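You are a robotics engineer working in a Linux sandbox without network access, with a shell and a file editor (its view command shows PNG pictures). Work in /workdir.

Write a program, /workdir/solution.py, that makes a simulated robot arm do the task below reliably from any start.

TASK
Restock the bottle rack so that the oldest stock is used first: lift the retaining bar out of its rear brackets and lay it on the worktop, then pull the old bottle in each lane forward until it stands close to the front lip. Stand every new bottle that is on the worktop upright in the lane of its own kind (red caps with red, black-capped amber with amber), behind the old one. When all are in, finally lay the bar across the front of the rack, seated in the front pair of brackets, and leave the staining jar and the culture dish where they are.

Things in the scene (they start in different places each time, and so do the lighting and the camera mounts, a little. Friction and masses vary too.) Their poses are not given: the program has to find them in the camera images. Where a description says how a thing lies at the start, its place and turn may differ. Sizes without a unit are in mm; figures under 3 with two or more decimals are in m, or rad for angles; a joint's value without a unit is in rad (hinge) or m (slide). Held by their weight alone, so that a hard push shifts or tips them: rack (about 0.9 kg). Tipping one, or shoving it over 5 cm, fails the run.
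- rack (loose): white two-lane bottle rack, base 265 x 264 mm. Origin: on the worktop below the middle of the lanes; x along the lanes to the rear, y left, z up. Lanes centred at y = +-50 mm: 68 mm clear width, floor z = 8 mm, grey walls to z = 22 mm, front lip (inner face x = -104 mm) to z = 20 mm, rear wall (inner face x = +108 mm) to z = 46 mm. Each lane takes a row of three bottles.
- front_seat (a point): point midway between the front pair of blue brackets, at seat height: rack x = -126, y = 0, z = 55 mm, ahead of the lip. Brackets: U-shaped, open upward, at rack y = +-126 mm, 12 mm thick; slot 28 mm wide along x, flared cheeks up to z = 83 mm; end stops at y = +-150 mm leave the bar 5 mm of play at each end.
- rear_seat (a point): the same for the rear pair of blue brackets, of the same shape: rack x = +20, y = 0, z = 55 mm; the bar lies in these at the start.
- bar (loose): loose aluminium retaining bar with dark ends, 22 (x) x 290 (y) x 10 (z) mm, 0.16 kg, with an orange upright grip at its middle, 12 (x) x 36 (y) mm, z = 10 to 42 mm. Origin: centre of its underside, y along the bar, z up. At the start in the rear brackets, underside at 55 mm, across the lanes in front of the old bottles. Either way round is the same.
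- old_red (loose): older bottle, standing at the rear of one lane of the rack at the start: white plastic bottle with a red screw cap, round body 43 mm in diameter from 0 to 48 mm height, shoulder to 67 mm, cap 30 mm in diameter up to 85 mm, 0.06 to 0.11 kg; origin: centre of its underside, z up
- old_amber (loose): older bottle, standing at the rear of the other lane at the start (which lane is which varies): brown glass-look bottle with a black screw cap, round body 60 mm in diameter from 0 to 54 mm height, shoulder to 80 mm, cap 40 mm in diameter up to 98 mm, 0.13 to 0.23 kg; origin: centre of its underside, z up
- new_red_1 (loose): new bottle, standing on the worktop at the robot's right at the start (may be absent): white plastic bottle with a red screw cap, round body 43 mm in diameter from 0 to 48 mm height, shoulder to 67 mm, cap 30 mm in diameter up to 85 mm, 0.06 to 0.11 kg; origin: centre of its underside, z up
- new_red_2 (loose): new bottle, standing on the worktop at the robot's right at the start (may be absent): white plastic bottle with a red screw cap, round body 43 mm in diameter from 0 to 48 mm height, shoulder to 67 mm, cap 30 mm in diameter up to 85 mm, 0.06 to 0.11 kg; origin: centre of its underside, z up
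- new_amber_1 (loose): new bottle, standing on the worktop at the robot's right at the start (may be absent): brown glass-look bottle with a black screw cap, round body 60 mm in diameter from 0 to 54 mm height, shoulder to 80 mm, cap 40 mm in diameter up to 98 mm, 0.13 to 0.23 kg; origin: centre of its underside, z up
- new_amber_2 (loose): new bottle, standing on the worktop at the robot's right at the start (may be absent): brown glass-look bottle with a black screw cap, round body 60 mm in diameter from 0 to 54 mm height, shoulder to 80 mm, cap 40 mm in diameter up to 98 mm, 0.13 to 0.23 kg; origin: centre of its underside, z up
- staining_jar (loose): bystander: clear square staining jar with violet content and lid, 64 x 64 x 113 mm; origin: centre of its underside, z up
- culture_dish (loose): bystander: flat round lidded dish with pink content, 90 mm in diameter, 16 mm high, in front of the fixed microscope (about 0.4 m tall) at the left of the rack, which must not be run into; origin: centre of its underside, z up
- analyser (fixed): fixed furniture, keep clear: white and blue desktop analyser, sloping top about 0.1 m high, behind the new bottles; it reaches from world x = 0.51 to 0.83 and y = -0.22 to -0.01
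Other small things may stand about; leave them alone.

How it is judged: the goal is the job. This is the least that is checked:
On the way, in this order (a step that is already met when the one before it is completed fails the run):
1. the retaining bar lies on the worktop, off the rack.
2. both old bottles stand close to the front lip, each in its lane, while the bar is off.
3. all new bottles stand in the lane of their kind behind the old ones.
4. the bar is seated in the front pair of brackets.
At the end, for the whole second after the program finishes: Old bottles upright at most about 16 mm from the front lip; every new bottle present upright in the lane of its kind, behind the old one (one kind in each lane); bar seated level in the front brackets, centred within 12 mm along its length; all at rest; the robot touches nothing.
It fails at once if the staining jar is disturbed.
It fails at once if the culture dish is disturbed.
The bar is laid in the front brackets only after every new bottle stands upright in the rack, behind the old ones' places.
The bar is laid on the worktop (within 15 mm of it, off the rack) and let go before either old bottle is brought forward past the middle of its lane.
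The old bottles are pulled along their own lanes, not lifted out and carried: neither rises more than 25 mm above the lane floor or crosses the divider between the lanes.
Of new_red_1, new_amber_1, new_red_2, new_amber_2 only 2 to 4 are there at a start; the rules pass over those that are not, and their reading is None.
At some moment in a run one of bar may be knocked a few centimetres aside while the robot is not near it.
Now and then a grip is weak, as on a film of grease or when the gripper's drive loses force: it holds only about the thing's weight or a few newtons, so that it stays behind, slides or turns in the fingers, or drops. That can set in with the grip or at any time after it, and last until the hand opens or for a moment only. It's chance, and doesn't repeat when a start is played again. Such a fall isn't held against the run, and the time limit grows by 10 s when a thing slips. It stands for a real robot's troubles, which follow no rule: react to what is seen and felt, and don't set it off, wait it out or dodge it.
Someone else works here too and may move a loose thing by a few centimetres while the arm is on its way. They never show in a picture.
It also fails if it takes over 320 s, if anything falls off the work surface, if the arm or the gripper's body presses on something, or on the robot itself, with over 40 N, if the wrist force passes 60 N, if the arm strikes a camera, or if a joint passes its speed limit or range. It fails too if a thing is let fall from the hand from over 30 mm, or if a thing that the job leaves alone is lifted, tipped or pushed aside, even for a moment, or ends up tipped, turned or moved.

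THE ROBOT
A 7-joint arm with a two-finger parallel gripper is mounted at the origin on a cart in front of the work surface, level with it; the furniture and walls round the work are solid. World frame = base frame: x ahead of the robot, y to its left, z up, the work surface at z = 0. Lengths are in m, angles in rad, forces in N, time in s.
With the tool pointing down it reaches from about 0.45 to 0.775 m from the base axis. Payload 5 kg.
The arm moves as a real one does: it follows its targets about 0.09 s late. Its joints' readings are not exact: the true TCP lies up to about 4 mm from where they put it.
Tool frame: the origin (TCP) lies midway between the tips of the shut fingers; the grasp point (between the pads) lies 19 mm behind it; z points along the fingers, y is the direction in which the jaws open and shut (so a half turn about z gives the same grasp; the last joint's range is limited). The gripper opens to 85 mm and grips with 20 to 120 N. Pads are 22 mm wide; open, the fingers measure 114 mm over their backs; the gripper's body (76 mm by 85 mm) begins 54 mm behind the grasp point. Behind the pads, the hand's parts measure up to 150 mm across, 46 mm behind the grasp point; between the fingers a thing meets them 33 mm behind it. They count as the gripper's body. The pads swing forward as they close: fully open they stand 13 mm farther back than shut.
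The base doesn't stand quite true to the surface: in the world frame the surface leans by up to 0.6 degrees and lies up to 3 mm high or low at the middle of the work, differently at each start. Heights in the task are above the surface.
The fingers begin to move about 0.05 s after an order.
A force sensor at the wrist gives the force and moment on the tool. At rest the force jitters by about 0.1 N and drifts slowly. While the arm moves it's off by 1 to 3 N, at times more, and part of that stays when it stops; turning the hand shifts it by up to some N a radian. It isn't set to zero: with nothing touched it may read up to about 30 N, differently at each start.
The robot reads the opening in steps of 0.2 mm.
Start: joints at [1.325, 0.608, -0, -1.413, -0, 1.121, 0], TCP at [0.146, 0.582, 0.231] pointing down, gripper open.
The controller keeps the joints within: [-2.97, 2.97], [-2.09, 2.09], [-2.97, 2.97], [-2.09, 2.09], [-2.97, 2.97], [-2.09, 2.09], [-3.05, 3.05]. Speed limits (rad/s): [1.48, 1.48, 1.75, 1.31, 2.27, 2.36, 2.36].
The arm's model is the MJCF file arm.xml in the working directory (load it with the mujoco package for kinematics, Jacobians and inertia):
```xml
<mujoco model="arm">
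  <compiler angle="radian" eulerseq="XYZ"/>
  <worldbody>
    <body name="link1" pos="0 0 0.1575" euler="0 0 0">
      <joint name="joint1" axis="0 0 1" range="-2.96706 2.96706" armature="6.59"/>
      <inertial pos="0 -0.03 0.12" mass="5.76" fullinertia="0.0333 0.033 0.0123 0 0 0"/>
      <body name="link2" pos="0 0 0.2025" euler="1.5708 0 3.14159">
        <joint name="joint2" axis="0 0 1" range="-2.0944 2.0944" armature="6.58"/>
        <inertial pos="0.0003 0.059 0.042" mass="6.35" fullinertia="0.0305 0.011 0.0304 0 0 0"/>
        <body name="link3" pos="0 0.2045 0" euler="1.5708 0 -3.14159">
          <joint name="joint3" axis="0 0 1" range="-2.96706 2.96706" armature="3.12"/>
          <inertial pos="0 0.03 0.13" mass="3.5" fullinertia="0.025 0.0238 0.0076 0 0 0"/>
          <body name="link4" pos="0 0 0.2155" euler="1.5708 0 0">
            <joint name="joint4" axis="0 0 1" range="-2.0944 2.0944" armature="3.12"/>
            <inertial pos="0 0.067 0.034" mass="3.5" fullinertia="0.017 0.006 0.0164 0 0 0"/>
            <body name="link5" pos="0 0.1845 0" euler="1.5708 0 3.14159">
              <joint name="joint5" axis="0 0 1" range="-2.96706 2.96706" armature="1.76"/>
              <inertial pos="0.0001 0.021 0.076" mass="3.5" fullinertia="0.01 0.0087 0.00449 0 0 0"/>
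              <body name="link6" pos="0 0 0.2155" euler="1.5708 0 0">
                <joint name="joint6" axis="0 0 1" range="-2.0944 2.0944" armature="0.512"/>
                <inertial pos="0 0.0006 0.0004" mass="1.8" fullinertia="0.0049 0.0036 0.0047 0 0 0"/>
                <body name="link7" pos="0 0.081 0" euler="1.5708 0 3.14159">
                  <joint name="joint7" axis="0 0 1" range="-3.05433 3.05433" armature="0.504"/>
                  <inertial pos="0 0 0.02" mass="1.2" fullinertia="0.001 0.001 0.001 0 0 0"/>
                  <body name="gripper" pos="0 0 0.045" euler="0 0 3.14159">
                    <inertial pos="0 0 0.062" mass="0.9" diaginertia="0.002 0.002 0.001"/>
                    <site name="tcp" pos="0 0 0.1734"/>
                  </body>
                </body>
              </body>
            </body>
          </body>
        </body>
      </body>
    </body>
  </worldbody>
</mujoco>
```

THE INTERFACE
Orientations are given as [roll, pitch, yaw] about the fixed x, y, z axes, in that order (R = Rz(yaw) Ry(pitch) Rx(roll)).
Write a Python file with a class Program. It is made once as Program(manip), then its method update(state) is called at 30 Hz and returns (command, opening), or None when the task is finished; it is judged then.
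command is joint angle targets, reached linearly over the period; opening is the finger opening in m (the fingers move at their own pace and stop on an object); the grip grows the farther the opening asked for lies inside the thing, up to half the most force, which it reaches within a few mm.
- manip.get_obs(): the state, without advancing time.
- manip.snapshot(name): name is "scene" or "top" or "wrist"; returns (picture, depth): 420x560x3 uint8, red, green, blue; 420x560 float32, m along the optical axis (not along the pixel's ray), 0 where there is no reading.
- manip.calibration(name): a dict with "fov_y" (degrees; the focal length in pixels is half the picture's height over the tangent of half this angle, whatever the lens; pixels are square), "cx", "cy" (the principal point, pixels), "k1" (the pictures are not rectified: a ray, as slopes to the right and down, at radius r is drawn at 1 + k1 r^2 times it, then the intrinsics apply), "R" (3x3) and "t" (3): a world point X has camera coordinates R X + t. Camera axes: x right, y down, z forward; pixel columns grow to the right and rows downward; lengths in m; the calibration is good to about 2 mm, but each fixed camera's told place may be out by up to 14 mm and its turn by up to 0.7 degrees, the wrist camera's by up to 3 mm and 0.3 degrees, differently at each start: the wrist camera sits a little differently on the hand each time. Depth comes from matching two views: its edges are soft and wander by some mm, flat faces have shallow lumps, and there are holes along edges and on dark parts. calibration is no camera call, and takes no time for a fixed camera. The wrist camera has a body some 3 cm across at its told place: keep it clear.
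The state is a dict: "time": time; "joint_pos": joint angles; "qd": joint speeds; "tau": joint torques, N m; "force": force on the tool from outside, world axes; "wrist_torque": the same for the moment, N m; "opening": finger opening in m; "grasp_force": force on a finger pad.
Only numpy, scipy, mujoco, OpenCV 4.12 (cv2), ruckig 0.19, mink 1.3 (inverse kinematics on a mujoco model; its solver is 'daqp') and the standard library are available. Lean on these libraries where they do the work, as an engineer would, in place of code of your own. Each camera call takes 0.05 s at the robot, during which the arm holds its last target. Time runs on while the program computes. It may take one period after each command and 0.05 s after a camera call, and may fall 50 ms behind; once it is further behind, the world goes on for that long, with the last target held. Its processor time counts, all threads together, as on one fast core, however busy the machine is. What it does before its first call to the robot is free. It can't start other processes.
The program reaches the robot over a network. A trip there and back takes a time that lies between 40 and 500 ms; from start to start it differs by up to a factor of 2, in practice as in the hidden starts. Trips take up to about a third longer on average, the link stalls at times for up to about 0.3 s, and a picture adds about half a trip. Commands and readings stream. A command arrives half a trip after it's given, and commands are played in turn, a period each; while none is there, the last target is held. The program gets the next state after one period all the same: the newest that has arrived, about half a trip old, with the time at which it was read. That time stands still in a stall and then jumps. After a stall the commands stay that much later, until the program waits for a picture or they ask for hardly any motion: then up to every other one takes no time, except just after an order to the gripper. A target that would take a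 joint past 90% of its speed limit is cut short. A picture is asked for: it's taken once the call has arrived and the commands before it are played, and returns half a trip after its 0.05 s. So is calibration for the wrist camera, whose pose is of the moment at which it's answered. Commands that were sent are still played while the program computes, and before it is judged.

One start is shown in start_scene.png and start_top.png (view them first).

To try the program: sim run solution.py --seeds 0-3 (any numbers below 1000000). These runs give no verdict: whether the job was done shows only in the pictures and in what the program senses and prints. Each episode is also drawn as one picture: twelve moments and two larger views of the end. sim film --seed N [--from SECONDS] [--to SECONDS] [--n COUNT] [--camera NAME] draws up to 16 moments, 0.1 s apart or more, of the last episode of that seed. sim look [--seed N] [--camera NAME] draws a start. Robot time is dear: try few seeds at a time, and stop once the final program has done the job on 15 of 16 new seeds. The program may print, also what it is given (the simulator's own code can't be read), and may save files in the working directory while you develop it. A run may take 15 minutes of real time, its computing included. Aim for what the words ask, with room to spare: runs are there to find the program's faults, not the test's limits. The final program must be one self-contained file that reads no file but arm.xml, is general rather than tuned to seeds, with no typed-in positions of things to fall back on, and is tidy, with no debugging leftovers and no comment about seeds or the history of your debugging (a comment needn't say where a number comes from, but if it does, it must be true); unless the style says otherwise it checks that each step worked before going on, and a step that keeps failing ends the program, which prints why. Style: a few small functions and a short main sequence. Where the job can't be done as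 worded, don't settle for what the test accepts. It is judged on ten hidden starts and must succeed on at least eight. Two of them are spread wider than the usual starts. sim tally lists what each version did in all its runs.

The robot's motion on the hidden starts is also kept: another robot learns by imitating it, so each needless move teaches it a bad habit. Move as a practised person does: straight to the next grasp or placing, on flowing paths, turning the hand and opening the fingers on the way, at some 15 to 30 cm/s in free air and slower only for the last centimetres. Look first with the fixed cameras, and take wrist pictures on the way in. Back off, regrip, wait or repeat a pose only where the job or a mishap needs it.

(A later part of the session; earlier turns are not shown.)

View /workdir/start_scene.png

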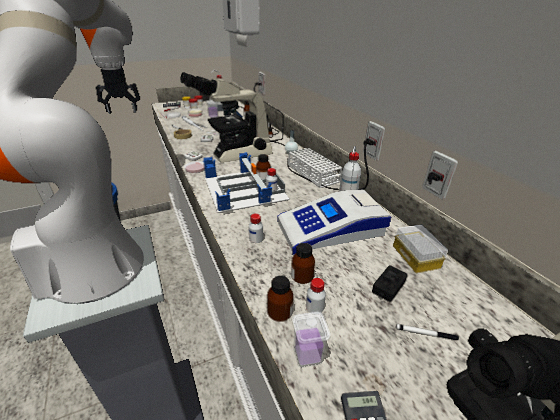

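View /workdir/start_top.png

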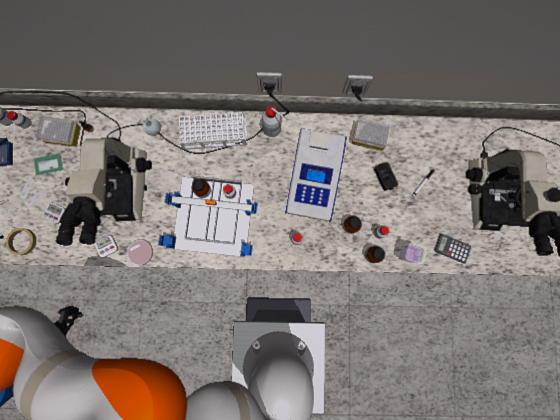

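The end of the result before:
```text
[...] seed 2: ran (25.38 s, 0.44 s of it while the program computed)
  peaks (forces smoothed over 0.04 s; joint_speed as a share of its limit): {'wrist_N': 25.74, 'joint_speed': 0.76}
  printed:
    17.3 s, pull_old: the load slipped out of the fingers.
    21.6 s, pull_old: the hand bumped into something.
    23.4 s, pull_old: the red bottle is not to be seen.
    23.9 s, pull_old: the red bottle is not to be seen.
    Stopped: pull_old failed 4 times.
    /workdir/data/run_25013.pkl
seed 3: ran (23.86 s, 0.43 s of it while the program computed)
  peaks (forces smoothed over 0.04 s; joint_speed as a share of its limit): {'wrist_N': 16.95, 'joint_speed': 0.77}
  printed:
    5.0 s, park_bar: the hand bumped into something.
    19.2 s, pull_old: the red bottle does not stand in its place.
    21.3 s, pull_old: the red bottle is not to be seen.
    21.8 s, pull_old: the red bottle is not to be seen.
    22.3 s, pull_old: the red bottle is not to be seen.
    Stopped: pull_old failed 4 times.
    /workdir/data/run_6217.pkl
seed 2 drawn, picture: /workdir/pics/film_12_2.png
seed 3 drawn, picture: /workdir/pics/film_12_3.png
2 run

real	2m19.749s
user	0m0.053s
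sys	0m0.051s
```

```bash
cd /workdir; cat > dev/show.py <<'E'
import sys,pickle,numpy as np,cv2
np.set_printoptions(precision=4,suppress=True,linewidth=170)
pics,cal,log=pickle.load(open(f'data/run_{sys.argv[1]}.pkl','rb'))
t0,t1=float(sys.argv[2]),float(sys.argv[3]);st=int(sys.argv[4]) if len(sys.argv)>4 else 2
for s,r,p in log[::st]:
    if t0<=s['time']<=t1 and r: print('%.2f'%s['time'],p,'cmd %.3f op %.4f gf %.1f'%(r[1],s['opening'],s['grasp_force']),np.round(s['force']-log[0][0]['force'],1))
ims=[]
for c,im,d,o,r in pics:
    if t0<=o['time']<=t1:
        im=im[...,::-1].copy();cv2.putText(im,'%.1f'%o['time'],(5,25),0,.8,(0,255,0),2);ims.append(im)
while len(ims)%3: ims.append(ims[0]*0)
if ims: cv2.imwrite('pics/'+(sys.argv[5] if len(sys.argv)>5 else 'a')+'.png',np.vstack([np.hstack(ims[i:i+3]) for i in range(0,len(ims),3)]))
E
python dev/show.py 25013 14.5 18; python dev/show.py 6217 3.5 5.6;  python dev/show.py 25013 0 30 9999 a;python dev/show.py 6217 0 30 9999 b
```

View /workdir/pics/a.png

View /workdir/pics/b.png

```text
14.50 [ 0.5792  0.1475  0.155  -0.1205  0.    ] cmd 0.056 op 0.0560 gf 0.0 [-0.5 -0.8 -0.2]
14.56 [ 0.5855  0.1418  0.155  -0.1205  0.    ] cmd 0.056 op 0.0560 gf 0.0 [-1.3  0.5 -1.1]
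14.63 [ 0.5889  0.1388  0.155  -0.1205  0.    ] cmd 0.056 op 0.0560 gf 0.0 [-1.3  0.1  0.9]
14.70 [ 0.59    0.1378  0.155  -0.1205  0.    ] cmd 0.056 op 0.0560 gf 0.0 [ 0.9 -1.   1.3]
14.75 [ 0.5901  0.1377  0.155  -0.1205  0.    ] cmd 0.056 op 0.0560 gf 0.0 [ 0.8 -1.4  1.3]
15.12 [ 0.5904  0.1378  0.1547 -0.12    0.    ] cmd 0.056 op 0.0560 gf 0.0 [-0.8 -0.1  0.1]
15.19 [ 0.5908  0.1378  0.1526 -0.1193  0.    ] cmd 0.056 op 0.0560 gf 0.0 [-0.8 -0.1 -0.1]
15.26 [ 0.5908  0.1378  0.1471 -0.1193  0.    ] cmd 0.056 op 0.0560 gf 0.0 [-1.  0.  0.]
15.32 [ 0.5908  0.1378  0.1378 -0.1193  0.    ] cmd 0.056 op 0.0560 gf 0.0 [-1.1  0.2  0.9]
15.38 [ 0.5908  0.1378  0.1262 -0.1193  0.    ] cmd 0.056 op 0.0560 gf 0.0 [-1.   0.6  1.5]
15.46 [ 0.5908  0.1378  0.1139 -0.1193  0.    ] cmd 0.056 op 0.0560 gf 0.0 [-1.1 -0.3  2.2]
15.53 [ 0.5908  0.1378  0.1029 -0.1193  0.    ] cmd 0.056 op 0.0560 gf 0.0 [-1.4 -1.8  0.9]
15.59 [ 0.5908  0.1378  0.0947 -0.1193  0.    ] cmd 0.056 op 0.0560 gf 0.0 [-0.7 -0.6  1.6]
15.66 [ 0.5908  0.1378  0.0904 -0.1193  0.    ] cmd 0.056 op 0.0560 gf 0.0 [0.2 0.3 0.5]
15.72 [ 0.5908  0.1378  0.088  -0.1193  0.    ] cmd 0.056 op 0.0560 gf 0.0 [ 0.3  0.4 -0.1]
15.79 [ 0.5908  0.1378  0.0854 -0.1193  0.    ] cmd 0.056 op 0.0560 gf 0.0 [-1.1  0.3 -0.3]
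15.86 [ 0.5908  0.1378  0.0827 -0.1193  0.    ] cmd 0.056 op 0.0560 gf 0.0 [-0.6 -0.2 -0.6]
15.92 [ 0.5908  0.1378  0.0802 -0.1193  0.    ] cmd 0.056 op 0.0560 gf 0.0 [-0.6  1.  -0.4]
15.99 [ 0.5908  0.1378  0.0791 -0.1193  0.    ] cmd 0.056 op 0.0560 gf 0.0 [-0.9 -1.   0.2]
16.05 [ 0.5908  0.1378  0.0791 -0.1193  0.    ] cmd 0.056 op 0.0560 gf 0.0 [-0.8 -0.4  0.4]
16.12 [ 0.5908  0.1378  0.0791 -0.1193  0.    ] cmd 0.022 op 0.0560 gf 0.0 [-1.  -0.3 -0.5]
16.19 [ 0.5908  0.1378  0.0791 -0.1193  0.    ] cmd 0.022 op 0.0560 gf 0.0 [-0.5 -0.3 -0.7]
16.23 [ 0.5908  0.1378  0.0791 -0.1193  0.    ] cmd 0.022 op 0.0560 gf 0.0 [-0.2 -0.7 -0.1]
16.31 [ 0.5908  0.1378  0.0791 -0.1193  0.    ] cmd 0.022 op 0.0514 gf 0.0 [-0.4 -0.4  0. ]
16.39 [ 0.5908  0.1378  0.0791 -0.1193  0.    ] cmd 0.022 op 0.0390 gf 0.0 [-0.5 -0.6 -0. ]
16.45 [ 0.5908  0.1378  0.0791 -0.1193  0.    ] cmd 0.022 op 0.0302 gf 0.3 [-0.2  0.7  0.2]
16.52 [ 0.5908  0.1378  0.0793 -0.1193  0.    ] cmd 0.022 op 0.0277 gf 58.6 [-0.9 -0.9  7.2]
16.59 [ 0.5908  0.1378  0.0807 -0.1193  0.    ] cmd 0.022 op 0.0277 gf 58.6 [-0.8 -0.7  7.3]
16.65 [ 0.5901  0.1379  0.0819 -0.1193  0.    ] cmd 0.022 op 0.0277 gf 58.6 [-0.9 -0.7  7.3]
16.73 [ 0.587   0.1383  0.0821 -0.1193  0.    ] cmd 0.022 op 0.0280 gf 48.9 [-0.4 -0.6 -1.2]
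16.77 [ 0.5803  0.139   0.0822 -0.1193  0.    ] cmd 0.022 op 0.0296 gf 7.4 [-1.  -0.7 -1.2]
16.79 [ 0.5711  0.1401  0.0824 -0.1193  0.    ] cmd 0.022 op 0.0298 gf 4.8 [-0.8 -0.9 -0.8]
16.79 [ 0.5612  0.1412  0.0825 -0.1193  0.    ] cmd 0.022 op 0.0298 gf 4.8 [-0.8 -0.9 -0.8]
16.98 [ 0.5513  0.1424  0.0827 -0.1193  0.    ] cmd 0.022 op 0.0299 gf 2.4 [-0.9 -0.4 -0.4]
17.05 [ 0.5414  0.1435  0.0828 -0.1193  0.    ] cmd 0.022 op 0.0299 gf 2.3 [ 1.5 -0.5 -0.2]
17.12 [ 0.5314  0.1446  0.083  -0.1193  0.    ] cmd 0.022 op 0.0299 gf 2.3 [ 0.6  0.4 -0.8]
17.19 [ 0.5215  0.1458  0.0831 -0.1193  0.    ] cmd 0.022 op 0.0283 gf 0.4 [-1.4 -1.4  0.1]
17.19 [ 0.5116  0.1469  0.0833 -0.1193  0.    ] cmd 0.022 op 0.0283 gf 0.4 [-1.4 -1.4  0.1]
17.32 [ 0.5116  0.1469  0.0836 -0.1193  0.    ] cmd 0.066 op 0.0221 gf 0.0 [-0.   0.8  1.1]
17.39 [ 0.5116  0.1469  0.0856 -0.1193  0.    ] cmd 0.066 op 0.0221 gf 0.0 [-0.7  0.7  0.3]
17.45 [ 0.5116  0.1469  0.0911 -0.1193  0.    ] cmd 0.066 op 0.0221 gf 0.0 [-0.1  0.1 -1.7]
17.52 [ 0.5116  0.1469  0.1005 -0.1193  0.    ] cmd 0.066 op 0.0221 gf 0.0 [-1.2  0.4  0.2]
17.58 [ 0.5116  0.1469  0.1126 -0.1193  0.    ] cmd 0.066 op 0.0221 gf 0.0 [-2.9  0.1  0.4]
17.66 [ 0.5116  0.1469  0.1255 -0.1193  0.    ] cmd 0.066 op 0.0315 gf 0.0 [-2.3 -0.4 -0.4]
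17.73 [ 0.5116  0.1469  0.1376 -0.1193  0.    ] cmd 0.066 op 0.0414 gf 0.0 [-0.9 -0.7 -1.7]
17.78 [ 0.5116  0.1469  0.147  -0.1193  0.    ] cmd 0.066 op 0.0502 gf 0.0 [-1.6 -0.2 -2.4]
17.85 [ 0.5116  0.1469  0.1526 -0.1193  0.    ] cmd 0.066 op 0.0600 gf 0.0 [-1.4  0.5 -0.8]
17.93 [ 0.5116  0.1469  0.1547 -0.1193  0.    ] cmd 0.066 op 0.0659 gf 0.0 [-1.8 -0.7 -0.9]
17.99 [ 0.5116  0.1469  0.155  -0.1193  0.    ] cmd 0.066 op 0.0659 gf 0.0 [-1.4 -1.1  0.6]
3.52 [0.5497 0.27   0.1699 0.0121 0.    ] cmd 0.062 op 0.0621 gf 0.0 [-0.  -0.8 -0.4]
3.62 [0.5481 0.2742 0.1684 0.0206 0.    ] cmd 0.062 op 0.0621 gf 0.0 [ 0.2 -1.1 -0.4]
3.68 [0.5469 0.2772 0.1639 0.0265 0.    ] cmd 0.062 op 0.0621 gf 0.0 [ 0.3 -1.4 -0.1]
3.75 [0.5466 0.278  0.1554 0.0282 0.    ] cmd 0.062 op 0.0621 gf 0.0 [ 0.  -1.1  0. ]
3.82 [0.5466 0.278  0.1432 0.0283 0.    ] cmd 0.062 op 0.0621 gf 0.0 [ 1.5 -0.1  0.6]
3.88 [0.5466 0.278  0.1287 0.0283 0.    ] cmd 0.062 op 0.0621 gf 0.0 [-0.4  0.3  1.2]
3.95 [0.5466 0.278  0.1138 0.0283 0.    ] cmd 0.062 op 0.0621 gf 0.0 [-0.   0.5  2. ]
4.02 [0.5466 0.278  0.1002 0.0283 0.    ] cmd 0.062 op 0.0621 gf 0.0 [ 1.  -1.4  1.4]
4.08 [0.5466 0.278  0.0897 0.0283 0.    ] cmd 0.062 op 0.0621 gf 0.0 [-0.1 -0.2  1.2]
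4.14 [0.5466 0.278  0.0832 0.0283 0.    ] cmd 0.062 op 0.0621 gf 0.0 [ 1.  -1.  -1.5]
4.22 [0.5466 0.278  0.0801 0.0283 0.    ] cmd 0.062 op 0.0621 gf 0.0 [ 2.6 -0.6 -0.7]
4.28 [0.5466 0.278  0.0777 0.0283 0.    ] cmd 0.062 op 0.0621 gf 0.0 [ 1.3 -0.4 -1.3]
4.34 [0.5466 0.278  0.075  0.0283 0.    ] cmd 0.062 op 0.0621 gf 0.0 [-0.1 -2.  -3. ]
4.42 [0.5466 0.278  0.0724 0.0283 0.    ] cmd 0.062 op 0.0621 gf 0.0 [ 0.1  0.  -1.7]
4.47 [0.5466 0.278  0.0703 0.0283 0.    ] cmd 0.062 op 0.0621 gf 0.0 [-0.2 -0.  -0.2]
4.53 [0.5466 0.278  0.0698 0.0283 0.    ] cmd 0.062 op 0.0621 gf 0.0 [-0.5 -0.1 -0.5]
4.59 [0.5466 0.278  0.0698 0.0283 0.    ] cmd 0.028 op 0.0621 gf 0.0 [ 0.4 -0.5  0.2]
4.68 [0.5466 0.278  0.0698 0.0283 0.    ] cmd 0.028 op 0.0621 gf 0.0 [ 0.1 -0.5 -0.5]
4.75 [0.5466 0.278  0.0698 0.0283 0.    ] cmd 0.028 op 0.0621 gf 0.0 [ 0.  -0.4 -1. ]
4.82 [0.5466 0.278  0.0698 0.0283 0.    ] cmd 0.028 op 0.0621 gf 0.0 [-0.3 -0.2 -0.6]
4.88 [0.5466 0.278  0.0698 0.0283 0.    ] cmd 0.028 op 0.0538 gf 0.0 [-0.2 -0.3 -0.3]
4.93 [0.5466 0.278  0.0698 0.0283 0.    ] cmd 0.028 op 0.0464 gf 0.0 [-0.2 -0.3 -0.4]
5.01 [0.5466 0.278  0.0698 0.0283 0.    ] cmd 0.028 op 0.0354 gf 34.3 [-4.4 -6.4 29.1]
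5.08 [0.5466 0.278  0.0701 0.0283 0.    ] cmd 0.028 op 0.0347 gf 60.2 [ 0.1 -1.   6.1]
5.14 [0.5466 0.278  0.0722 0.0283 0.    ] cmd 0.028 op 0.0347 gf 60.2 [ 0.  -0.9  6. ]
5.22 [0.5466 0.278  0.0777 0.0283 0.    ] cmd 0.028 op 0.0347 gf 60.2 [-0.  -0.8  5.6]
5.28 [0.5466 0.278  0.0872 0.0283 0.    ] cmd 0.028 op 0.0347 gf 60.1 [ 0.6 -0.5  3.2]
5.33 [0.5466 0.278  0.0999 0.0283 0.    ] cmd 0.028 op 0.0347 gf 59.8 [ 0.3 -0.2 -2.5]
5.42 [0.5466 0.278  0.1142 0.0283 0.    ] cmd 0.028 op 0.0347 gf 59.8 [-0.  -0.2 -3.2]
5.48 [0.5466 0.278  0.1283 0.0283 0.    ] cmd 0.028 op 0.0347 gf 59.8 [-0.3 -0.3 -3.8]
5.53 [0.5466 0.278  0.1404 0.0283 0.    ] cmd 0.028 op 0.0347 gf 59.8 [ 0.  -0.1 -4.1]
0.40 [0.146  0.5819 0.2313 1.3249 0.    ] cmd 0.062 op 0.0854 gf 0.0 [0. 0. 0.]
0.29 [0.146  0.5819 0.2313 1.3249 0.    ] cmd 0.062 op 0.0854 gf 0.0 [0. 0. 0.]
```

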